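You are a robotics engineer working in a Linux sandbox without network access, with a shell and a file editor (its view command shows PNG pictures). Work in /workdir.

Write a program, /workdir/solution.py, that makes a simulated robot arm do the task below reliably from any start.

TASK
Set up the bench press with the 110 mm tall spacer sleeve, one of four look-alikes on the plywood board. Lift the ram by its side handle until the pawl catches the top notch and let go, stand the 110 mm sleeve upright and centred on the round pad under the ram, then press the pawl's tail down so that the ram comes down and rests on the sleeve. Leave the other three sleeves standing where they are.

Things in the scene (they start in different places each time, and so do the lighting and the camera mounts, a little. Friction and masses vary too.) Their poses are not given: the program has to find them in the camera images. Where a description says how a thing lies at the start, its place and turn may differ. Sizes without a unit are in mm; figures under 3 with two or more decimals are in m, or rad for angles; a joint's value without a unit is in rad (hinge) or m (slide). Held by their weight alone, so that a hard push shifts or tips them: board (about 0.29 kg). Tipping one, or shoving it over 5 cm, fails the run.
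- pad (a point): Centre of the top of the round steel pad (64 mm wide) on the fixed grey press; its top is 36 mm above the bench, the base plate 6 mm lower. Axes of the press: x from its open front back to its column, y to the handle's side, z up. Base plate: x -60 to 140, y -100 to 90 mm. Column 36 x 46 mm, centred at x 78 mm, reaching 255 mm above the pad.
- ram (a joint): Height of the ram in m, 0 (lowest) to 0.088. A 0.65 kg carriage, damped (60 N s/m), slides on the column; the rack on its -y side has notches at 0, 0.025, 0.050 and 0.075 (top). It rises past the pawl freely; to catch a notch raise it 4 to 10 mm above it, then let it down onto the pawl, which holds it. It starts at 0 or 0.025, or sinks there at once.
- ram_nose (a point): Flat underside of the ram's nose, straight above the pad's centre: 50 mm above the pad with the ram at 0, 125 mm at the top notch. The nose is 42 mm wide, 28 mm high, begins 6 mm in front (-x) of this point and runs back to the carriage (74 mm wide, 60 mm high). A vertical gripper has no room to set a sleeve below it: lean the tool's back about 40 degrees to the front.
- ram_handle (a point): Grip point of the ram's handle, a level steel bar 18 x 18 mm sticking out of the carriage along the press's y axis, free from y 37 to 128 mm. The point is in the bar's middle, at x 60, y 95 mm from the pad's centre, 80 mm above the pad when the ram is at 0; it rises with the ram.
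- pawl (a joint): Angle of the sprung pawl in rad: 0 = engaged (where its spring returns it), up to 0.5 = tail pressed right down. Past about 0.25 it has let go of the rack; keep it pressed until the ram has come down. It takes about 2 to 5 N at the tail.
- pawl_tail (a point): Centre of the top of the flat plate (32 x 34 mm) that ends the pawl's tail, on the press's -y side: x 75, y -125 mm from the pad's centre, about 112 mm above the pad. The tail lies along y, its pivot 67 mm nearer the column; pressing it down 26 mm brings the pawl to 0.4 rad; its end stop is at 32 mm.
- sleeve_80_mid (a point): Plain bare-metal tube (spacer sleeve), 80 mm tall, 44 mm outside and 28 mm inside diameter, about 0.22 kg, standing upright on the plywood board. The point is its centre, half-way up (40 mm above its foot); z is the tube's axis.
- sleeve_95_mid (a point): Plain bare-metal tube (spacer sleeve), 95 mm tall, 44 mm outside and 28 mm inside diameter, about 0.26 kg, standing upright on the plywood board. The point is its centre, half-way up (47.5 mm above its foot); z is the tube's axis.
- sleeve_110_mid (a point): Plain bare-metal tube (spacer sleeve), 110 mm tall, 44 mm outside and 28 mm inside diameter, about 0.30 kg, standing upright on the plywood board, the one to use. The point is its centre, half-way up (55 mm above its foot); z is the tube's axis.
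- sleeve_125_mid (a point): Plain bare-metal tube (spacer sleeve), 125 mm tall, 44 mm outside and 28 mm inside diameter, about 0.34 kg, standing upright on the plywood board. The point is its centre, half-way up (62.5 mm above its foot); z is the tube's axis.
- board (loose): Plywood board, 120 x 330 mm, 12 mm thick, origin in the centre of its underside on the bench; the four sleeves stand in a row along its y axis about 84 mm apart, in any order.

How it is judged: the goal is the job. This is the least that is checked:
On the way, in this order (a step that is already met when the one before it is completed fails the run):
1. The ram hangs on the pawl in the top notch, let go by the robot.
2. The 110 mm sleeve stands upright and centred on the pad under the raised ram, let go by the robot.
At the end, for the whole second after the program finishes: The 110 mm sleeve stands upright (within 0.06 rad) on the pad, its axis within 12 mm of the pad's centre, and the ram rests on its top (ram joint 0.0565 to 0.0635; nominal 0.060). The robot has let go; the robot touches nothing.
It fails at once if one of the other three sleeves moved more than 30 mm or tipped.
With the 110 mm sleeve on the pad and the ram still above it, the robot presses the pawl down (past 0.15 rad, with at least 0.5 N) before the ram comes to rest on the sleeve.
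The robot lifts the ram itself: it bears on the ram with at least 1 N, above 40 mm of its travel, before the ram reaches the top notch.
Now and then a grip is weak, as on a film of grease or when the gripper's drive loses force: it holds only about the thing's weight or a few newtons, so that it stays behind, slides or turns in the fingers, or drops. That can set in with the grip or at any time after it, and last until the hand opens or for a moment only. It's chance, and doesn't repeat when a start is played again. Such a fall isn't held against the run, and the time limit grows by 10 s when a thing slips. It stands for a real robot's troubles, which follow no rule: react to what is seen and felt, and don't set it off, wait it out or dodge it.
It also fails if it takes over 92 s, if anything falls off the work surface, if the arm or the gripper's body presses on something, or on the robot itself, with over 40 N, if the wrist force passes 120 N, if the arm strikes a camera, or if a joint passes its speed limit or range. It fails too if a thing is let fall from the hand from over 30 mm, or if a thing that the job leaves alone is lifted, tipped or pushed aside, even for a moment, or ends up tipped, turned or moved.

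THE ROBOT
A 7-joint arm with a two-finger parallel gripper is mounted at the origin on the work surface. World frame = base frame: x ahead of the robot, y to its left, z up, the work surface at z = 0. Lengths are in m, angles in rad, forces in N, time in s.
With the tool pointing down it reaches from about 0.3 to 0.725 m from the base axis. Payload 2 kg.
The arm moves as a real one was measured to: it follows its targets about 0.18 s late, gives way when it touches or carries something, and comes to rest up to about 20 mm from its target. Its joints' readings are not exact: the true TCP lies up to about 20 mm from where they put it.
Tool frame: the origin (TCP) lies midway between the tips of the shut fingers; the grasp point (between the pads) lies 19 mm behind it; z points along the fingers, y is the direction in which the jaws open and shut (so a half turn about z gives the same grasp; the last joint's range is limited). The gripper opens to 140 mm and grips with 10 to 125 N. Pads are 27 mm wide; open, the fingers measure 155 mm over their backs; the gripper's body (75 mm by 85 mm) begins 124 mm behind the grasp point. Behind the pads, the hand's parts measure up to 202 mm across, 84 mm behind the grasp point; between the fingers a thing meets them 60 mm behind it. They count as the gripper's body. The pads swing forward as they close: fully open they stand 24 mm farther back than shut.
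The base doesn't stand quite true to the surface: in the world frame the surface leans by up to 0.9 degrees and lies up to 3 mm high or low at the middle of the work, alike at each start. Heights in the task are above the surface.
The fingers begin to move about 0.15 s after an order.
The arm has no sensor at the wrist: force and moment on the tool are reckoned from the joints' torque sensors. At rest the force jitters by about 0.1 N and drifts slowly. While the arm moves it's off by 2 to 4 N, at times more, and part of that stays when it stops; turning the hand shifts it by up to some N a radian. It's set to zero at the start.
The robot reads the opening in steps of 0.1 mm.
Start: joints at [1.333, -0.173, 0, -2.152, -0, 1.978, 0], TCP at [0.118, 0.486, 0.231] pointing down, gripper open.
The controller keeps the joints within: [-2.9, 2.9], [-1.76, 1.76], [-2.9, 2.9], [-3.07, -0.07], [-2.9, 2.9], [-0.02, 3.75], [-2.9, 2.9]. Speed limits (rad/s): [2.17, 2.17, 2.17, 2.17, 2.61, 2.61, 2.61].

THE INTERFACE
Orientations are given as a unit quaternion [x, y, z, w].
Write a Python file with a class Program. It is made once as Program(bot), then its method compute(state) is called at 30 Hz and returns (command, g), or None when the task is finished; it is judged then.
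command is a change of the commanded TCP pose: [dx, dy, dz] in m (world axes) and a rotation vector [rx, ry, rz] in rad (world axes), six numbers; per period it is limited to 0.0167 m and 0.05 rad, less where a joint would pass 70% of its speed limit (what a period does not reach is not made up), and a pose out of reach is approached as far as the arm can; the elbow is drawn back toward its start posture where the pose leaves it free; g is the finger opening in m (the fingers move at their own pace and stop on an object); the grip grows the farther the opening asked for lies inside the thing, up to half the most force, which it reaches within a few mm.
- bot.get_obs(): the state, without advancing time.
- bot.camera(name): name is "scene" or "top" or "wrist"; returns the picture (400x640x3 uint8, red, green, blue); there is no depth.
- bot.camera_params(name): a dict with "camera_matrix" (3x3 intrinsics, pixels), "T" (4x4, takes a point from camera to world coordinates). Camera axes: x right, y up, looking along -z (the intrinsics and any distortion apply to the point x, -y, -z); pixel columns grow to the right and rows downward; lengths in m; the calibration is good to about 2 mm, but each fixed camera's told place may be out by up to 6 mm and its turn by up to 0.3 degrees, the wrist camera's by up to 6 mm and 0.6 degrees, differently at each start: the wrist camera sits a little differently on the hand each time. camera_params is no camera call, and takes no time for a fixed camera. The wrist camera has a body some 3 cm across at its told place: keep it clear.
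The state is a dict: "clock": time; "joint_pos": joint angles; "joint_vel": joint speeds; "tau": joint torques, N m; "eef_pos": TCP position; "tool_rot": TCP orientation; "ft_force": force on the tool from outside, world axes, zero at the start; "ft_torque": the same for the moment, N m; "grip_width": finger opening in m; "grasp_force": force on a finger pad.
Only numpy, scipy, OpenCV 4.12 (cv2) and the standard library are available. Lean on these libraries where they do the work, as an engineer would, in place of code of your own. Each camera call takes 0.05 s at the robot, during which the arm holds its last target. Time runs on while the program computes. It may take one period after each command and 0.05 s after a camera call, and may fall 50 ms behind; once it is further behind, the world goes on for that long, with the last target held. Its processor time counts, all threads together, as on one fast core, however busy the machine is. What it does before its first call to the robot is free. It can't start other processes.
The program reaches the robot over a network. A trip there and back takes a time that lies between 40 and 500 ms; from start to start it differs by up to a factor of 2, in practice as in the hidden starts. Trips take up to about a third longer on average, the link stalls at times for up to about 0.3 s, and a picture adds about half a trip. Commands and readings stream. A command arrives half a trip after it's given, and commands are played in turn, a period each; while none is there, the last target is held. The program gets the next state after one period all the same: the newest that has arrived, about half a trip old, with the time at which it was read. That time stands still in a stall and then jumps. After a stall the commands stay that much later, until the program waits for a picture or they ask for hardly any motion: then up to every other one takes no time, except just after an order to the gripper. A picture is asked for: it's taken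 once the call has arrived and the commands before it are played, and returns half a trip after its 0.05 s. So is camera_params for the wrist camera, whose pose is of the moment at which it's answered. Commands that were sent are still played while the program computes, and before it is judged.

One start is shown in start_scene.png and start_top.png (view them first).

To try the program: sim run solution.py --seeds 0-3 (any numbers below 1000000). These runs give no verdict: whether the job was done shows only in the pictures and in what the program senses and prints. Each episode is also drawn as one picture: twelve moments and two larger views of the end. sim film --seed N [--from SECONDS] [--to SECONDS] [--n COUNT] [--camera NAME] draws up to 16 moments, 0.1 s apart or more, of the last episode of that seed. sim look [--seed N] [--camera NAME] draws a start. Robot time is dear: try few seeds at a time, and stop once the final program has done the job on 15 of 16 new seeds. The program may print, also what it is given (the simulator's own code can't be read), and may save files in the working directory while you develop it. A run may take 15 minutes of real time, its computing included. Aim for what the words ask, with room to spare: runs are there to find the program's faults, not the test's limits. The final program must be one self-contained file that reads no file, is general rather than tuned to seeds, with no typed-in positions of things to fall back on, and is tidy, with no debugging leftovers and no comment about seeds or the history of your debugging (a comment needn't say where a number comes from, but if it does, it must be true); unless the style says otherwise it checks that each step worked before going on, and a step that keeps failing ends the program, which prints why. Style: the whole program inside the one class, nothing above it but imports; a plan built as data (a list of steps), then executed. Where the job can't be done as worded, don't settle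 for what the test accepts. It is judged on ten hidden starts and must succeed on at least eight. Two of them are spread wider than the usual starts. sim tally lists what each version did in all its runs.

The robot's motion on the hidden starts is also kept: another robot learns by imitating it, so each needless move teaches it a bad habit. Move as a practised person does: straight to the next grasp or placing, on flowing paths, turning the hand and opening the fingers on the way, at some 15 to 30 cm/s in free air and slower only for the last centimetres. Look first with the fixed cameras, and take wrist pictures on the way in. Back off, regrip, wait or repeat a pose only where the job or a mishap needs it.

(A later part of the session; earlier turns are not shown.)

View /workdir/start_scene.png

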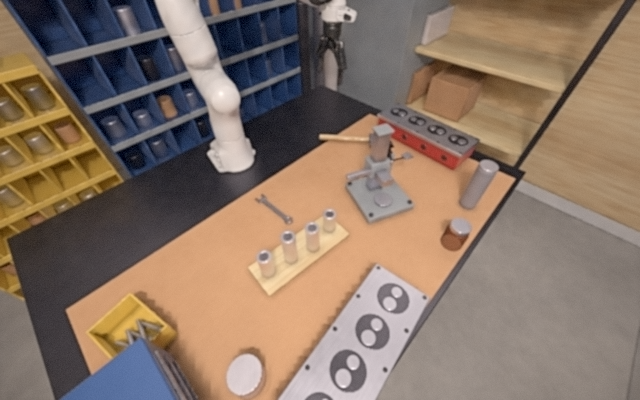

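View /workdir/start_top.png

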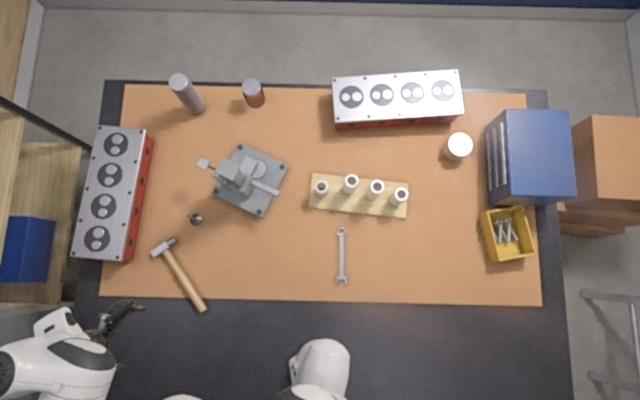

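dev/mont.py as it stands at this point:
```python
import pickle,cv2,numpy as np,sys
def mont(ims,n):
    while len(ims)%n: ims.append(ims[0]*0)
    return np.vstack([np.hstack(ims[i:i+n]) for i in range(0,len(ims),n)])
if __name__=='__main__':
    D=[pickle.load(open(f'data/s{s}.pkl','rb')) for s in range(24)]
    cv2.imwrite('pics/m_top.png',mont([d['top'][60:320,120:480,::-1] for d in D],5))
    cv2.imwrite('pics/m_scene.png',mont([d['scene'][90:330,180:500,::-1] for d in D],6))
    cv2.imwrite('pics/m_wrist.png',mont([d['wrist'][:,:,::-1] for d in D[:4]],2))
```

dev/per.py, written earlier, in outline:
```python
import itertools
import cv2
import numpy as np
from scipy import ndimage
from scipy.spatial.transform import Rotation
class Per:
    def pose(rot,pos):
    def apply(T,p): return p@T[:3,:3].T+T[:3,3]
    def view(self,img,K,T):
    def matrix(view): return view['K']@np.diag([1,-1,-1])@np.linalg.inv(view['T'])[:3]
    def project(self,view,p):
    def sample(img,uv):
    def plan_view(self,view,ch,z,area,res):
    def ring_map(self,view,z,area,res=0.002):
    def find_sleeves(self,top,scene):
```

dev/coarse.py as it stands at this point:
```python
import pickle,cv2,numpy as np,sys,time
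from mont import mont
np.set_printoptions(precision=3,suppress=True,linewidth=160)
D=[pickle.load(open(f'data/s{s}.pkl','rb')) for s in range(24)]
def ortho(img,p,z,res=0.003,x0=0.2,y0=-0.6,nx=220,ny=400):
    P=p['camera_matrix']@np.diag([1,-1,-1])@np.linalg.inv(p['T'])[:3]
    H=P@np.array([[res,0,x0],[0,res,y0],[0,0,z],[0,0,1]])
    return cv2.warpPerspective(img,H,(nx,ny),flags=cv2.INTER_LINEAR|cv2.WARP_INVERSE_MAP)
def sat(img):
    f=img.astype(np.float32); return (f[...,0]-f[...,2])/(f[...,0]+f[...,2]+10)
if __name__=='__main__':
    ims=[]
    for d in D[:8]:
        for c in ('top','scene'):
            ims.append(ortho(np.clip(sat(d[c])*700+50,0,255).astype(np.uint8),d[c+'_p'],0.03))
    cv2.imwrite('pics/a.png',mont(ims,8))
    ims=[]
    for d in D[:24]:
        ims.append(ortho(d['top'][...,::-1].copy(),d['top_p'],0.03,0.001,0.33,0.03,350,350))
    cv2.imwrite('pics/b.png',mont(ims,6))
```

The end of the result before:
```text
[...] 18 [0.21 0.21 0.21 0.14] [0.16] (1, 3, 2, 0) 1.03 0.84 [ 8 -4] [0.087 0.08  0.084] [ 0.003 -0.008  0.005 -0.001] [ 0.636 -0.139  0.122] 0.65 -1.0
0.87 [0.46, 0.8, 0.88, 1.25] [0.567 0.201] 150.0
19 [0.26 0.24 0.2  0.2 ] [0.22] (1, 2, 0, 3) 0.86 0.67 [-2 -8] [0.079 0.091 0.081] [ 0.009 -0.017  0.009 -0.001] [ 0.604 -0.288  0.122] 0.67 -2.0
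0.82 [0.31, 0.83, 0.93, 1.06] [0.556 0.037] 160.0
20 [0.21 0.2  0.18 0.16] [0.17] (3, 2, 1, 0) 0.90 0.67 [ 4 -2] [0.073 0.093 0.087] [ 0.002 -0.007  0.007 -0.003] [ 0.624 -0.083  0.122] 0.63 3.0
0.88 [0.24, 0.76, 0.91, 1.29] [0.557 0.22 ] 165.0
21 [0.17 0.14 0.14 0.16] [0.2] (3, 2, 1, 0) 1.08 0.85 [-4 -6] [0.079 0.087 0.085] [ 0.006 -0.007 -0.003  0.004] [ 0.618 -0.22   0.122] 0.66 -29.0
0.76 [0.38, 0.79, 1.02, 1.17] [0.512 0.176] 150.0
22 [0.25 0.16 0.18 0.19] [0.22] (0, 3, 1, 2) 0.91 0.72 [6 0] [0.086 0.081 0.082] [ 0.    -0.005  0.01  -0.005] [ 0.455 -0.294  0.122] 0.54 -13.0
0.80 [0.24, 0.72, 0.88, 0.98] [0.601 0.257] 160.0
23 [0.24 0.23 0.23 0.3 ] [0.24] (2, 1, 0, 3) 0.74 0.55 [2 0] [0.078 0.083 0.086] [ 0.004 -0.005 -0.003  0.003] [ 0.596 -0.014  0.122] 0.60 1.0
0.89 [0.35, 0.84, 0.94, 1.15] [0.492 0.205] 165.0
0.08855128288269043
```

```bash
cd /workdir; sed '/^if __name__/,$d' dev/per.py > dev/e1.py; cat >> dev/e1.py <<'E'
import pickle
from scipy.spatial.transform import Slerp
class Program(Per):
    def __init__(s,bot):
        s.bot=bot;s.log=[];s.pics=[];s.g=s.run();s.open=0.14
    def compute(s,st):
        s.st=st
        r=next(s.g,None)
        if r is None: pickle.dump((s.log,s.pics,s.press,s.sl),open('/workdir/data/e1.pk','wb'))
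        else: s.log.append((st,s.cmd.copy(),r[1]))
        return r
    def snap(s,n):
        c0=s.bot.get_obs()['clock'];img=s.bot.camera(n);o=s.bot.get_obs();p=s.bot.camera_params(n);s.pics.append((n,img,p,o,len(s.log)));print(n,c0,o['clock'],s.bot.get_obs()['clock'])
        return s.view(img,p['camera_matrix'],p['T'])
    def go(s,T,dur,wait=1.0):
        A=s.cmd.copy();sl=Slerp([0,1],Rotation.from_matrix([A[:3,:3],T[:3,:3]]));n=int(dur*30)
        for i in range(1,n+1):
            u=i/n;u=u*u*(3-2*u);N=s.pose(sl(u).as_matrix(),A[:3,3]*(1-u)+T[:3,3]*u)
            c=np.r_[N[:3,3]-s.cmd[:3,3],Rotation.from_matrix(N[:3,:3]@s.cmd[:3,:3].T).as_rotvec()];s.cmd=N
            yield c,s.open
        for i in range(int(wait*30)): yield np.zeros(6),s.open
    def tool(s,az,lean,up,p):
        # az: direction of the lean
        r=Rotation.from_euler('ZYZ',[az,lean,0 if up else np.pi]).as_matrix()@np.diag([1,-1,-1])
        return s.pose(r,p)
    def run(s):
        s.cmd=s.pose(Rotation.from_quat(s.st['tool_rot']).as_matrix(),s.st['eef_pos'])
        v=s.snap('top'),s.snap('scene');s.snap('wrist');s.sl=s.find_sleeves(*v);P=s.press=s.rough_press(*v)
        yaw=np.arctan2(P[1,0],P[0,0]);r=np.radians
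        at=lambda *p:s.apply(P,np.array(p)/1000)
        s.open=0.06
        yield from s.go(s.tool(yaw-np.pi/2,0,1,at(200,-50,300)),1.5,0)
        yield from s.go(s.tool(yaw-np.pi/2,0,1,at(60,110,280)),1.2);s.snap('wrist')
        yield from s.go(s.tool(yaw-np.pi/2,0,1,at(60,110,150)),1.);s.snap('wrist')
        yield from s.go(s.tool(yaw-np.pi/2,0,1,at(60,110,160)),.5)
        yield from s.go(s.tool(yaw-np.pi/2,0,1,at(60,110,150)),.5)
        yield from s.go(s.tool(r(0),r(35),1,s.sl[2]+[0.03,0,0.07]),2.5);s.snap('wrist')
        s.open=0.044
        yield from s.go(s.tool(yaw+r(180-25),r(35),1,at(-40,60,130)),2);s.snap('wrist')
        yield from s.go(s.tool(yaw+r(180-25),r(35),1,at(-50,0,130)),1);s.snap('wrist')
        s.open=0
        yield from s.go(s.tool(yaw+r(180),0,1,at(-60,-100,230)),1.5,0)
        yield from s.go(s.tool(yaw+r(180),0,1,at(50,-135,180)),1);s.snap('wrist')
E
sim run dev/e1.py --seeds 0-0
cat > dev/a1.py <<'E'
import pickle,cv2,numpy as np
from mont import mont
from scipy.spatial.transform import Rotation as R
np.set_printoptions(precision=3,suppress=True,linewidth=200)
log,pics,P,sl=pickle.load(open('data/e1.pk','rb'))
cv2.imwrite('pics/a.png',mont([cv2.resize(p[1][...,::-1],None,fx=1.5,fy=1.5,interpolation=cv2.INTER_CUBIC) for p in pics[3:]],2))
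for i in range(0,len(log),5):
    st,c,g=log[i]
    print(i,'%.2f'%st['clock'],(c[:3,3]*1000).round(),((st['eef_pos']-c[:3,3])*1000).round(1),np.degrees((R.from_quat(st['tool_rot'])*R.from_matrix(c[:3,:3]).inv()).as_rotvec()).round(1),st['ft_force'].round(1),st['joint_pos'].round(2),round(st['grip_width'],3))
E
python3 dev/a1.py
```

View /workdir/pics/a.png

```text
seed 0: ran (26.97 s, 0.09 s of it while the program computed)
  peaks (forces smoothed over 0.04 s; joint_speed as a share of its limit): {'wrist_N': 2.38, 'joint_speed': 0.37}
  printed:
    top 0.0 0.225 0.225
    scene 0.225 0.5833 0.5833
    wrist 0.5833 0.9 1.1167
    [0.21 0.17 0.2  0.22] [0.2] (1, 2, 0, 3) 0.92 0.74 [ 2 -2] [-0.092 -0.078 -0.08 ] [-0.003  0.005 -0.001 -0.001] [ 0.50646732 -0.13502893  0.122     ] 0.52 7.0
    0.86 [0.24, 0.87, 1.0, 1.33] [0.5858776  0.17662073] 160.0
    wrist 4.9 5.275 5.4583
    wrist 7.4333 7.8167 8.0083
    wrist 14.5083 14.8833 15.0833
    wrist 18.1 18.5667 18.7583
    wrist 20.7583 21.1 21.3167
    wrist 24.8083 25.35 25.5917
seed 0 drawn, picture: /workdir/pics/film_26_0.png
1 run
0 0.00 [118. 485. 229.] [-0.4  0.3 -0.2] [-0.  0.  0.] [0. 0. 0.] [ 1.33 -0.17  0.   -2.15 -0.    1.98  0.  ] 0.14
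5 1.38 [132. 476. 234.] [-14.4   9.4  -5.2] [-0.   0.   0.3] [ 0.1 -0.2  0.1] [ 1.33 -0.17 -0.   -2.15  0.    1.98  0.  ] 0.14
10 1.53 [162. 457. 245.] [-44.6  29.1 -16.1] [-0.  0.  1.] [ 0.1 -0.2  0.1] [ 1.33 -0.17  0.   -2.15  0.    1.98  0.  ] 0.14
15 1.68 [204. 430. 260.] [-84.4  55.6 -31. ] [-0.1  0.1  1.6] [-1.   1.2 -0.9] [ 1.33 -0.17 -0.   -2.15 -0.    1.98 -0.  ] 0.109
20 1.86 [252. 399. 277.] [-111.7   81.1  -45. ] [0.2 0.2 1.8] [-1.   1.1 -1.3] [ 1.32 -0.18 -0.03 -2.15 -0.    1.98 -0.03] 0.063
25 2.01 [301. 366. 295.] [-129.6   97.7  -54.1] [0.2 0.2 2.1] [-2.5  2.2 -2.1] [ 1.29 -0.2  -0.07 -2.15 -0.01  1.96 -0.08] 0.06
30 2.20 [347. 337. 311.] [-124.    93.5  -53.4] [0.3 0.1 1.9] [-2.   2.5 -1. ] [ 1.23 -0.24 -0.13 -2.15 -0.03  1.92 -0.17] 0.06
35 2.38 [384. 312. 325.] [-109.9   80.3  -48.1] [0.7 0.1 1.6] [-2.1  0.3 -2. ] [ 1.17 -0.27 -0.19 -2.13 -0.04  1.87 -0.26] 0.06
40 2.53 [408. 296. 334.] [-89.4  63.7 -39.1] [1.1 0.  1.1] [-1.   0.5  0. ] [ 1.11 -0.28 -0.24 -2.09 -0.05  1.83 -0.35] 0.06
45 2.70 [415. 292. 336.] [-56.4  37.7 -23.6] [ 1.7 -0.1  0.3] [-0.9 -0.4 -1.8] [ 1.06 -0.27 -0.29 -2.04 -0.06  1.8  -0.44] 0.06
50 2.87 [421. 277. 335.] [-29.9  28.5  -8.6] [ 1.8 -0.4 -0.4] [-0.6 -1.3 -0.3] [ 1.01 -0.25 -0.32 -1.98 -0.06  1.77 -0.5 ] 0.06
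55 3.01 [432. 248. 332.] [-23.4  46.8   0. ] [ 1.5 -0.7 -0.7] [ 0.2  0.4 -0.9] [ 0.98 -0.22 -0.32 -1.94 -0.06  1.75 -0.54] 0.06
60 3.19 [447. 209. 328.] [-29.4  80.2   3.6] [ 1.  -0.7 -0.8] [ 0.6  0.8 -1. ] [ 0.96 -0.2  -0.32 -1.92 -0.06  1.75 -0.55] 0.06
65 3.37 [463. 168. 324.] [-36.7 106.3   6.5] [ 0.8 -0.5 -0.7] [-1.8  0.3 -0.8] [ 0.93 -0.2  -0.32 -1.92 -0.06  1.74 -0.59] 0.06
70 3.52 [477. 131. 320.] [-36.2 116.9   9.3] [ 0.7 -0.4 -0.8] [-1.9  2.8 -0.3] [ 0.87 -0.2  -0.33 -1.92 -0.06  1.74 -0.65] 0.06
75 3.70 [488. 104. 317.] [-26.6  97.6   7.6] [ 0.4 -0.  -1. ] [-0.3  1.4 -1.1] [ 0.81 -0.2  -0.36 -1.93 -0.07  1.74 -0.74] 0.06
80 3.85 [492.  94. 316.] [-17.9  68.5   4.9] [ 0.3  0.4 -1.1] [-1.1 -0.7  0.3] [ 0.75 -0.2  -0.39 -1.94 -0.07  1.74 -0.82] 0.06
85 4.03 [492.  94. 316.] [-7.4 28.4  2. ] [ 0.4  0.7 -1.1] [-0.6  1.6 -0.4] [ 0.69 -0.2  -0.41 -1.94 -0.07  1.74 -0.9 ] 0.06
90 4.19 [492.  94. 316.] [-2.8  6.5  1.2] [ 0.5  0.8 -1.1] [-0.3  0.8 -1.1] [ 0.65 -0.2  -0.41 -1.94 -0.07  1.74 -0.94] 0.06
95 4.38 [492.  94. 316.] [-1.6 -1.3  1.2] [ 0.4  0.8 -1.1] [ 0.1  0.2 -2.2] [ 0.63 -0.2  -0.41 -1.94 -0.07  1.74 -0.96] 0.06
100 4.53 [492.  94. 316.] [-2.2  0.1  1.5] [ 0.2  0.7 -0.9] [ 0.2  0.1 -1.2] [ 0.61 -0.2  -0.38 -1.94 -0.07  1.74 -0.96] 0.06
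105 4.71 [492.  94. 316.] [-2.8  0.5  1.8] [-0.   0.6 -0.8] [-0.1  0.2 -0.9] [ 0.59 -0.2  -0.36 -1.95 -0.07  1.74 -0.96] 0.06
110 4.86 [492.  94. 316.] [-2.8 -0.9  2. ] [-0.2  0.5 -0.8] [-0.4 -0.1 -1.4] [ 0.57 -0.2  -0.34 -1.95 -0.07  1.74 -0.96] 0.06
115 5.58 [492.  94. 306.] [-2.8 -2.8 11.3] [-0.5  0.5 -0.8] [-0.8  0.1 -1.4] [ 0.51 -0.2  -0.29 -1.95 -0.07  1.74 -0.97] 0.06
120 5.76 [492.  94. 282.] [-2.8 -2.8 35.3] [-0.5  0.5 -0.8] [-0.7  0.2 -1.3] [ 0.51 -0.2  -0.29 -1.95 -0.07  1.74 -0.97] 0.06
125 5.91 [492.  94. 251.] [-3.6 -2.7 64.1] [-0.5  0.7 -0.8] [-0.4 -0.2 -0. ] [ 0.5  -0.2  -0.28 -1.95 -0.06  1.75 -0.97] 0.06
130 6.08 [492.  94. 220.] [-2.4 -2.3 81.7] [-0.5  0.6 -0.8] [-0.5  1.7 -0.7] [ 0.49 -0.2  -0.27 -1.99 -0.06  1.78 -0.97] 0.06
135 6.24 [492.  94. 196.] [-1.  -2.2 80.1] [-0.5  0.5 -0.8] [-0.3 -0.4 -0.9] [ 0.47 -0.19 -0.26 -2.04 -0.06  1.85 -0.98] 0.06
140 6.41 [492.  94. 186.] [-0.6 -2.2 56.8] [-0.6  0.6 -0.7] [ 0.  -0.4  0.2] [ 0.45 -0.17 -0.25 -2.11 -0.05  1.93 -0.98] 0.06
145 6.59 [492.  94. 186.] [-1.6 -2.6 22.7] [-0.7  0.8 -0.7] [-0.5  0.8 -0.4] [ 0.44 -0.15 -0.24 -2.18 -0.05  2.01 -0.98] 0.06
150 6.75 [492.  94. 186.] [-3.1 -3.1  3.5] [-0.8  1.  -0.7] [-0.7  1.5 -1.5] [ 0.42 -0.13 -0.23 -2.21 -0.05  2.06 -0.99] 0.06
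155 6.92 [492.  94. 186.] [-4.1 -3.3 -1.8] [-0.9  1.2 -0.7] [-1.8  1.7 -1. ] [ 0.41 -0.13 -0.21 -2.22 -0.04  2.07 -0.99] 0.06
160 7.08 [492.  94. 186.] [-3.7 -3.2 -1.5] [-0.8  1.1 -0.7] [-1.6  1.5 -1.2] [ 0.4  -0.13 -0.2  -2.22 -0.04  2.07 -0.99] 0.06
165 7.24 [492.  94. 186.] [-3.7 -3.1 -1.4] [-0.8  1.1 -0.7] [-1.5  1.8 -1.3] [ 0.39 -0.13 -0.19 -2.22 -0.04  2.07 -0.99] 0.06
170 7.42 [492.  94. 186.] [-3.7 -3.1 -1.3] [-0.8  1.1 -0.7] [-1.6  1.5 -1.4] [ 0.38 -0.13 -0.18 -2.22 -0.04  2.07 -0.99] 0.06
175 8.14 [492.  94. 189.] [-3.6 -3.2 -3.6] [-0.8  1.1 -0.7] [-0.8  1.8 -1.4] [ 0.35 -0.13 -0.16 -2.22 -0.03  2.07 -1.  ] 0.06
180 8.32 [492.  94. 193.] [-3.6 -3.2 -8.4] [-0.8  1.1 -0.7] [-0.8  1.8 -1.4] [ 0.35 -0.13 -0.16 -2.22 -0.03  2.07 -1.  ] 0.06
185 8.48 [492.  94. 196.] [ -3.6  -3.  -11. ] [-0.8  1.1 -0.7] [-0.8  1.6 -1.3] [ 0.35 -0.13 -0.15 -2.22 -0.03  2.07 -1.  ] 0.06
190 8.63 [492.  94. 196.] [ -3.6  -3.  -10.8] [-0.8  1.  -0.7] [-0.9  1.6 -1.7] [ 0.34 -0.13 -0.15 -2.22 -0.03  2.07 -1.  ] 0.06
195 8.81 [492.  94. 196.] [-2.7 -2.8 -9. ] [-0.7  0.8 -0.7] [-0.6  1.5 -1.6] [ 0.33 -0.13 -0.14 -2.22 -0.03  2.07 -1.  ] 0.06
200 8.96 [492.  94. 196.] [-2.1 -2.6 -7.4] [-0.7  0.6 -0.7] [-1.1  1.1 -1.3] [ 0.33 -0.13 -0.13 -2.22 -0.03  2.07 -1.  ] 0.06
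205 9.12 [492.  94. 196.] [-2.  -2.6 -7. ] [-0.6  0.6 -0.7] [-1.4  0.7 -1.4] [ 0.32 -0.13 -0.13 -2.22 -0.03  2.07 -1.  ] 0.06
210 9.32 [492.  94. 196.] [-2.  -2.5 -7. ] [-0.6  0.6 -0.7] [-1.3  0.7 -1.3] [ 0.31 -0.13 -0.12 -2.22 -0.03  2.07 -1.  ] 0.06
215 9.45 [492.  94. 196.] [-2.  -2.5 -6.9] [-0.6  0.6 -0.7] [-1.3  0.7 -1.4] [ 0.31 -0.13 -0.11 -2.22 -0.03  2.07 -1.  ] 0.06
220 9.64 [492.  94. 193.] [-2.  -2.5 -4.3] [-0.6  0.6 -0.7] [-1.3  0.6 -1.4] [ 0.3  -0.13 -0.11 -2.22 -0.03  2.07 -1.  ] 0.06
225 9.80 [492.  94. 189.] [-2.  -2.5  0.5] [-0.6  0.6 -0.7] [-1.3  0.5 -1.4] [ 0.3  -0.13 -0.1  -2.22 -0.03  2.07 -1.  ] 0.06
230 9.97 [492.  94. 186.] [-2.  -2.5  3.2] [-0.6  0.6 -0.7] [-1.3  0.3 -1.1] [ 0.29 -0.13 -0.1  -2.22 -0.02  2.07 -1.  ] 0.06
235 10.12 [492.  94. 186.] [-2.  -2.5  3.2] [-0.6  0.6 -0.7] [-1.3  0.5 -1.2] [ 0.29 -0.13 -0.09 -2.22 -0.02  2.07 -1.  ] 0.06
240 10.32 [492.  94. 186.] [-2.4 -2.5  2.8] [-0.6  0.7 -0.7] [-0.9 -0.  -0.7] [ 0.28 -0.13 -0.09 -2.22 -0.02  2.07 -1.01] 0.06
245 10.45 [492.  94. 186.] [-3.2 -2.7  1.9] [-0.6  0.8 -0.7] [-0.9  0.7 -0.7] [ 0.28 -0.13 -0.09 -2.22 -0.02  2.07 -1.01] 0.06
250 10.64 [492.  94. 186.] [-3.5 -2.7  1.6] [-0.6  0.8 -0.7] [-0.8  0.7 -0.6] [ 0.27 -0.13 -0.08 -2.22 -0.02  2.07 -1.01] 0.06
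255 10.82 [492.  94. 186.] [-3.5 -2.7  1.6] [-0.6  0.8 -0.7] [-0.8  0.8 -0.4] [ 0.27 -0.13 -0.08 -2.22 -0.02  2.07 -1.01] 0.06
260 10.97 [492.  94. 186.] [-3.5 -2.7  1.6] [-0.6  0.8 -0.7] [-0.8  0.8 -0.4] [ 0.27 -0.13 -0.07 -2.22 -0.02  2.07 -1.01] 0.06
265 11.12 [492.  91. 186.] [-4.1  0.2  1.6] [-0.4  0.4  0.2] [-0.9  0.7 -0.5] [ 0.26 -0.13 -0.07 -2.22 -0.02  2.07 -1.01] 0.06
270 11.31 [494.  83. 186.] [-5.6  8.4  1.4] [ 0.4 -0.7  2.6] [-0.9  0.8 -0.6] [ 0.26 -0.13 -0.07 -2.22 -0.02  2.07 -1.01] 0.06
275 11.47 [497.  70. 187.] [-8.1 20.7  0.9] [ 1.6 -2.3  6.3] [-0.9  1.1 -1. ] [ 0.26 -0.13 -0.07 -2.22 -0.02  2.07 -1.01] 0.06
280 11.65 [500.  54. 187.] [-11.   33.1  -1. ] [ 3.1 -4.4 10.7] [-0.8  1.5  0.3] [ 0.25 -0.13 -0.06 -2.22 -0.02  2.07 -1.01] 0.06
285 11.79 [503.  34. 188.] [-13.   45.8  -3.6] [ 4.7 -6.7 14.6] [ 0.4  1.  -1.1] [ 0.23 -0.12 -0.06 -2.21 -0.02  2.07 -0.99] 0.06
290 11.97 [508.  13. 188.] [-16.   56.5  -4.5] [ 6.1 -8.1 16.8] [ 1.   1.1 -2. ] [ 0.21 -0.09 -0.06 -2.18 -0.02  2.03 -0.94] 0.06
295 12.14 [512.  -9. 189.] [-18.   63.2  -3.9] [ 6.8 -8.9 18.3] [ 0.5  0.4 -1.1] [ 0.19 -0.05 -0.06 -2.12 -0.03  1.97 -0.87] 0.06
300 12.30 [516. -32. 189.] [-19.4  68.1  -3.6] [ 7.2 -9.5 19.6] [-0.8  1.8 -1.2] [ 0.17  0.   -0.07 -2.05 -0.04  1.9  -0.8 ] 0.06
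305 12.45 [521. -54. 190.] [-20.2  71.1  -3.8] [  7.6 -10.1  20.6] [ 0.6  0.8 -1.9] [ 0.15  0.06 -0.09 -1.97 -0.05  1.83 -0.73] 0.06
310 12.63 [525. -76. 190.] [-19.7  67.2  -3.9] [ 7.3 -9.7 19.5] [ 0.1  0.1 -1.7] [ 0.13  0.15 -0.11 -1.86 -0.05  1.74 -0.65] 0.06
315 12.81 [529. -95. 191.] [-18.8  61.7  -3.9] [ 6.8 -9.1 18.2] [ 2.4  0.7 -2. ] [ 0.1   0.24 -0.13 -1.74 -0.05  1.65 -0.57] 0.06
320 12.97 [ 532. -111.  191.] [-17.6  53.7  -3.8] [ 5.9 -8.2 16.6] [ 2.8 -2.3 -1.7] [ 0.08  0.33 -0.15 -1.62 -0.05  1.55 -0.5 ] 0.06
325 13.13 [ 534. -124.  192.] [-16.4  43.8  -3.6] [ 4.8 -7.1 14.7] [ 1.1 -1.7 -2. ] [ 0.05  0.42 -0.16 -1.49 -0.05  1.47 -0.44] 0.06
330 13.32 [ 536. -132.  192.] [-14.1  29.2  -3.2] [ 3.3 -5.2 11.2] [-0.3 -2.9 -1.8] [ 0.01  0.52 -0.17 -1.35 -0.05  1.37 -0.38] 0.06
335 13.46 [ 536. -135.  192.] [-11.7  18.5  -3.1] [ 2.3 -3.7  8.1] [-0.7 -1.1 -2.6] [-0.02  0.6  -0.18 -1.23 -0.04  1.3  -0.34] 0.06
340 13.64 [ 536. -135.  192.] [-8.   5.2 -3.3] [ 1.1 -1.8  4.2] [ 1.4 -4.8 -3.7] [-0.05  0.69 -0.18 -1.09 -0.03  1.21 -0.3 ] 0.06
345 13.80 [ 536. -135.  192.] [-4.8 -2.6 -4.1] [ 0.4 -0.8  2.2] [ 2.7 -2.8 -2.7] [-0.07  0.75 -0.18 -1.   -0.03  1.16 -0.28] 0.06
350 13.97 [ 536. -135.  192.] [-1.3 -6.2 -5.7] [-0.  -0.6  1.5] [-0.3 -1.9 -2. ] [-0.08  0.78 -0.18 -0.94 -0.03  1.14 -0.27] 0.06
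355 14.15 [ 536. -135.  192.] [ 1.1 -5.1 -5.6] [-0.2 -0.6  1.4] [ 0.1 -1.5 -2.4] [-0.08  0.8  -0.18 -0.92 -0.03  1.13 -0.27] 0.06
360 14.29 [ 536. -135.  192.] [ 2.  -3.4 -4.8] [-0.1 -0.8  1.4] [-0.  -2.1 -2.3] [-0.08  0.8  -0.17 -0.92 -0.03  1.13 -0.27] 0.06
365 14.47 [ 536. -135.  192.] [ 2.6 -2.4 -4.5] [ 0.1 -0.9  1.2] [ 0.3 -3.1 -2.3] [-0.09  0.8  -0.16 -0.92 -0.03  1.13 -0.26] 0.06
370 15.23 [ 538. -130.  191.] [ 1.8 -5.1 -4.7] [ 0.6 -1.   1.9] [ 0.7 -3.6 -2.7] [-0.1   0.8  -0.15 -0.92 -0.03  1.13 -0.26] 0.06
375 15.39 [ 541. -117.  190.] [ -1.8 -18.2  -3.3] [ 0.6 -1.   4.3] [ 0.6 -3.6 -2.7] [-0.1   0.8  -0.15 -0.92 -0.03  1.13 -0.26] 0.06
380 15.57 [547. -97. 188.] [ -7.3 -36.6  -0.8] [ 0.4 -1.   7.6] [ 0.9 -4.6 -3.1] [-0.1   0.8  -0.14 -0.91 -0.03  1.12 -0.25] 0.044
385 15.73 [554. -72. 185.] [-13.2 -55.1   2.2] [-0.2 -0.7 10.8] [ 3.3 -3.8 -2.7] [-0.1   0.81 -0.13 -0.9  -0.03  1.11 -0.21] 0.044
390 15.89 [561. -44. 182.] [-17.3 -67.4   3.8] [-0.4 -0.7 13.1] [ 0.1 -2.7 -2.7] [-0.1   0.82 -0.12 -0.87  0.    1.09 -0.14] 0.044
395 16.04 [570. -14. 179.] [-19.8 -76.7   4.3] [-0.5 -0.7 15. ] [ 1.7 -4.7 -2.4] [-0.1   0.85 -0.1  -0.83  0.04  1.08 -0.05] 0.044
400 16.23 [578.  16. 176.] [-19.2 -77.3   3. ] [-0.6 -0.8 15.1] [ 1.5 -4.  -1.5] [-0.1   0.87 -0.08 -0.8   0.1   1.07  0.07] 0.044
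405 16.39 [586.  44. 173.] [-22.4 -76.4   4.1] [-0.4 -0.2 15. ] [ 0.5 -4.9 -3.7] [-0.1   0.88 -0.06 -0.79  0.16  1.07  0.2 ] 0.044
410 16.54 [593.  69. 170.] [-22.5 -77.2   6.7] [-0.3  0.  15.1] [ 2.  -3.6 -2.5] [-0.1   0.88 -0.04 -0.79  0.2   1.09  0.3 ] 0.044
415 16.73 [598.  89. 168.] [-15.  -70.7   3.6] [-0.3 -0.4 13.5] [ 0.5 -4.6 -3.4] [-0.1   0.88 -0.02 -0.81  0.25  1.13  0.41] 0.044
420 16.88 [602. 102. 167.] [ -8.5 -61.1  -1.8] [-0.3 -0.5 11.5] [ 2.4 -6.5 -1.7] [-0.09  0.87 -0.01 -0.85  0.28  1.18  0.5 ] 0.044
425 17.03 [603. 107. 166.] [ -2.2 -44.   -5.1] [-0.4 -0.5  8.5] [ 0.8 -4.7 -0.9] [-0.09  0.85  0.01 -0.9   0.31  1.24  0.58] 0.044
430 17.23 [603. 107. 166.] [  3.4 -21.6  -6.2] [-0.5 -0.5  4.6] [ 0.5 -5.7 -3. ] [-0.08  0.82  0.02 -0.96  0.34  1.3   0.66] 0.044
435 17.36 [603. 107. 166.] [  4.7 -11.8  -6.2] [-0.5 -0.4  2.8] [ 0.7 -6.3 -3.4] [-0.08  0.8   0.04 -1.    0.35  1.33  0.69] 0.044
440 17.55 [603. 107. 166.] [ 3.6 -6.7 -6.3] [-0.7 -0.2  1.9] [-0.  -8.3 -4.5] [-0.08  0.79  0.04 -1.02  0.35  1.34  0.71] 0.044
445 17.72 [603. 107. 166.] [ 2.8 -5.1 -6.2] [-0.6 -0.1  1.7] [-0.6 -7.1 -5. ] [-0.08  0.78  0.05 -1.03  0.35  1.35  0.71] 0.044
450 17.89 [603. 107. 166.] [ 2.7 -3.9 -5.8] [-0.4 -0.   1.5] [-0.4 -6.3 -5.1] [-0.09  0.78  0.06 -1.04  0.35  1.35  0.72] 0.044
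455 18.07 [603. 107. 166.] [ 2.8 -2.9 -5.4] [-0.1  0.   1.4] [ 0.4 -6.  -3.8] [-0.1   0.78  0.07 -1.04  0.35  1.35  0.72] 0.044
460 18.88 [605. 110. 166.] [ 0.8 -4.5 -4.2] [0.5 0.  1.1] [ 0.7 -7.2 -3.8] [-0.11  0.78  0.09 -1.04  0.35  1.35  0.73] 0.044
465 19.05 [611. 120. 166.] [ -4.8 -14.3  -4.2] [0.5 0.  1.1] [ 0.8 -7.3 -3.8] [-0.11  0.78  0.09 -1.04  0.35  1.35  0.73] 0.044
470 19.21 [618. 133. 166.] [-12. -26.  -4.] [0.5 0.1 1.1] [ 0.7 -6.6 -3.9] [-0.11  0.78  0.09 -1.04  0.35  1.36  0.73] 0.044
475 19.38 [625. 146. 166.] [-19.5 -32.2  -2.8] [0.6 0.2 1. ] [-0.5 -6.6 -4.9] [-0.11  0.78  0.1  -1.04  0.34  1.36  0.74] 0.044
480 19.55 [631. 156. 166.] [-23.9 -31.4   0. ] [0.7 0.3 0.9] [ 1.3 -4.6 -2.6] [-0.11  0.78  0.12 -1.03  0.34  1.36  0.76] 0.044
485 19.73 [633. 160. 166.] [-17.6 -21.4   1.2] [ 0.5 -0.2  0.6] [ 0.7 -5.1 -1. ] [-0.09  0.81  0.14 -0.98  0.34  1.36  0.79] 0.044
490 19.88 [633. 160. 166.] [-7.7 -8.7 -1.1] [ 0.4 -0.8  0.4] [ 0.2 -4.7 -3. ] [-0.08  0.85  0.15 -0.92  0.34  1.36  0.82] 0.044
495 20.02 [633. 160. 166.] [-2.5 -1.1 -3.4] [ 0.3 -0.9  0.5] [ 1.1 -4.1 -2.1] [-0.07  0.88  0.15 -0.87  0.33  1.35  0.84] 0.044
500 20.23 [633. 160. 166.] [ 1.4  0.7 -5.6] [ 0.3 -1.   0.4] [ 0.3 -4.1 -2.4] [-0.07  0.91  0.16 -0.83  0.33  1.33  0.84] 0.044
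505 20.38 [633. 160. 166.] [ 2.8 -0.2 -5.8] [ 0.2 -1.1  0.4] [ 0.5 -5.2 -2.6] [-0.07  0.92  0.16 -0.82  0.32  1.33  0.85] 0.044
510 20.52 [633. 160. 166.] [ 3.3 -0.2 -5.3] [ 0.1 -1.2  0.4] [ 1.4 -5.2 -2.8] [-0.07  0.92  0.16 -0.82  0.32  1.33  0.85] 0.044
515 20.71 [633. 160. 166.] [ 3.4  0.2 -5. ] [-0.  -1.2  0.5] [ 1.6 -4.8 -3.1] [-0.07  0.92  0.16 -0.81  0.32  1.33  0.85] 0.044
520 21.42 [634. 163. 169.] [ 1.7 -2.8 -8.7] [ 0.5 -0.2 -0.3] [ 1.2 -4.6 -2.4] [-0.07  0.92  0.17 -0.81  0.31  1.33  0.85] 0.044
525 21.62 [638. 171. 179.] [ -2.3 -11.1 -17.9] [ 2.3  2.5 -2.5] [ 1.2 -4.6 -2.7] [-0.07  0.92  0.17 -0.81  0.31  1.33  0.85] 0.044
530 21.76 [644. 183. 192.] [ -7.9 -22.8 -30.8] [ 4.8  6.4 -5.5] [ 1.7 -4.2 -2.9] [-0.07  0.92  0.18 -0.81  0.31  1.33  0.85] 0.024
535 21.95 [651. 197. 208.] [-13.1 -32.6 -42.3] [ 7.  10.2 -8.3] [ 1.  -5.7 -3.6] [-0.06  0.92  0.19 -0.8   0.29  1.33  0.85] 0.0
540 22.12 [658. 212. 224.] [-17.4 -36.8 -48.4] [  8.1  12.8 -10.3] [ 1. -6. -4.] [-0.02  0.89  0.19 -0.8   0.25  1.34  0.85] 0.0
545 22.15 [665. 227. 240.] [-22.8 -47.9 -61.2] [ 10.5  16.7 -13.5] [ 1.4 -5.8 -3.7] [-0.01  0.89  0.19 -0.8   0.24  1.35  0.85] 0.0
550 22.43 [671. 239. 253.] [-14.3 -28.  -43. ] [  8.5  12.7 -11. ] [ 2.6 -2.9 -1.4] [ 0.08  0.81  0.19 -0.8   0.14  1.4   0.83] 0.0
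555 22.62 [675. 247. 263.] [-17.5 -26.4 -40.6] [  8.6  13.1 -11. ] [ 1.  -5.7 -2.8] [ 0.11  0.78  0.19 -0.82  0.11  1.42  0.82] 0.0
560 22.76 [676. 250. 266.] [-10.1 -26.4 -39.1] [ 7.7 11.1 -9.5] [ 2.3 -5.6 -2.4] [ 0.14  0.76  0.18 -0.84  0.07  1.46  0.8 ] 0.0
565 22.95 [670. 255. 262.] [  4.3 -13.8 -20. ] [ 4.7  6.2 -5.6] [ 2.3 -5.1 -0.9] [ 0.2   0.71  0.17 -0.88  0.    1.51  0.78] 0.0
570 23.08 [653. 268. 253.] [ 22.9 -14.3   1.1] [ 2.7  3.3 -3.3] [ 2.5 -5.7 -0.3] [ 0.24  0.68  0.16 -0.9  -0.03  1.54  0.77] 0.0
575 23.28 [631. 285. 241.] [ 45.4 -23.8  23.2] [ 1.   1.  -1.3] [ 0.3 -3.  -1.2] [ 0.28  0.65  0.14 -0.93 -0.06  1.57  0.76] 0.0
580 23.44 [609. 302. 229.] [ 67.3 -41.5  34.2] [ 0.7  0.6 -1. ] [ 1.7 -3.9 -0.3] [ 0.28  0.63  0.13 -0.96 -0.06  1.58  0.76] 0.0
585 23.62 [592. 315. 220.] [ 79.  -48.1  34.3] [ 0.5  0.3 -0.2] [ 2.4 -6.9 -1.9] [ 0.29  0.6   0.13 -1.04 -0.06  1.63  0.76] 0.0
590 23.77 [585. 321. 216.] [ 70.9 -37.7  27. ] [0.3 0.3 0.8] [ 2.4 -5.3 -0.7] [ 0.32  0.56  0.13 -1.14 -0.06  1.69  0.77] 0.0
595 23.93 [585. 321. 216.] [ 49.3 -19.1  15.9] [-0.1  0.3  1.2] [ 3.1 -2.6 -1.3] [ 0.35  0.5   0.13 -1.25 -0.06  1.74  0.8 ] 0.0
600 24.06 [585. 321. 216.] [31.7 -7.   7.8] [-0.4  0.3  1.3] [ 2.8 -4.8 -2.9] [ 0.37  0.46  0.13 -1.33 -0.06  1.78  0.83] 0.0
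605 24.06 [585. 321. 216.] [31.7 -7.   7.8] [-0.4  0.3  1.3] [ 2.8 -4.8 -2.9] [ 0.37  0.46  0.13 -1.33 -0.06  1.78  0.83] 0.0
610 24.45 [585. 321. 216.] [ 4.1  1.9 -3.8] [-1.1  0.5  1.3] [ 2.1 -5.7  0.1] [ 0.41  0.4   0.13 -1.46 -0.06  1.84  0.86] 0.0
615 24.61 [585. 321. 216.] [ 4.4 -1.3 -3.5] [-1.1  0.5  1. ] [ 2.1 -3.3  0.2] [ 0.41  0.39  0.12 -1.47 -0.06  1.84  0.86] 0.0
620 24.77 [585. 321. 216.] [ 4.7 -2.1 -3.7] [-1.1  0.5  0.8] [ 0.9 -3.   0.4] [ 0.41  0.39  0.11 -1.47 -0.06  1.84  0.86] 0.0
```

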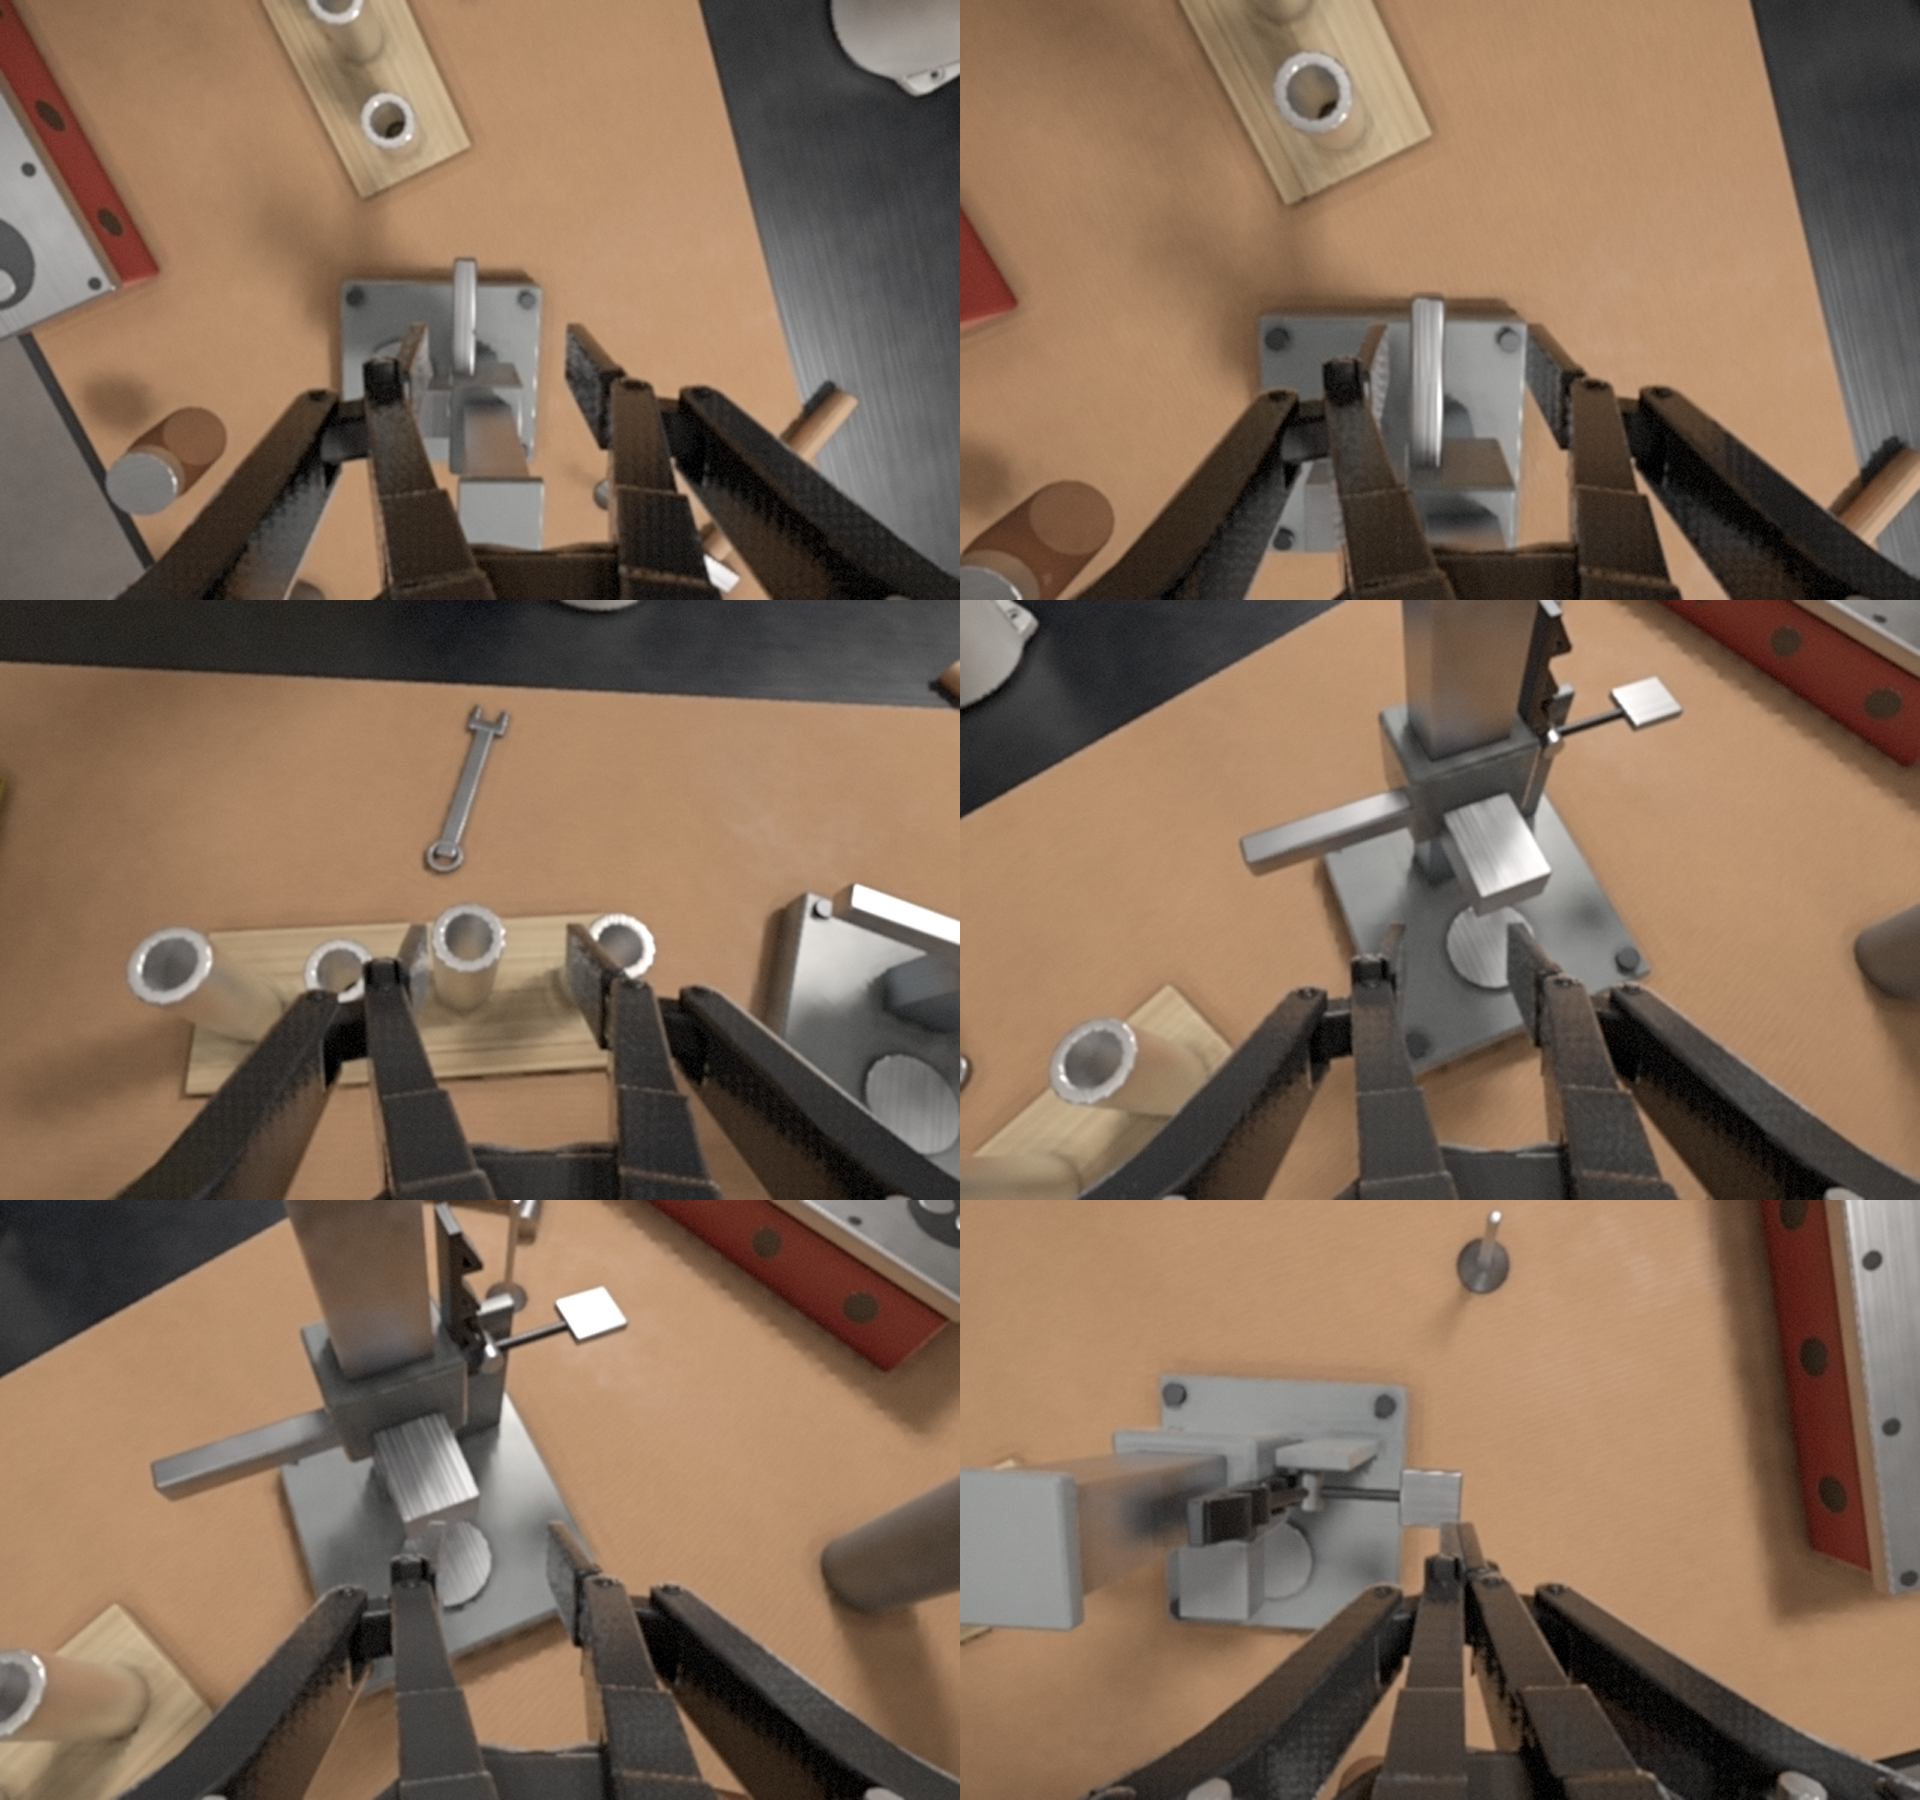

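```bash
cd /workdir; cat > dev/ov.py <<'E'
import pickle,cv2,numpy as np,itertools
from per import Per
from mont import mont
from scipy.spatial.transform import Rotation as R
from scipy.optimize import least_squares
np.set_printoptions(precision=2,suppress=True,linewidth=200)
log,pics,P,sl=pickle.load(open('data/e1.pk','rb'))
ims=[cv2.resize(pics[k][1][y:y+260,x:x+320,::-1],None,fx=3,fy=3,interpolation=cv2.INTER_CUBIC) for k,x,y in ((4,170,140),(6,170,0),(7,90,0),(8,0,60))]
cv2.imwrite('pics/a.png',mont(ims,2))
E
python3 dev/ov.py
```

View /workdir/pics/a.png

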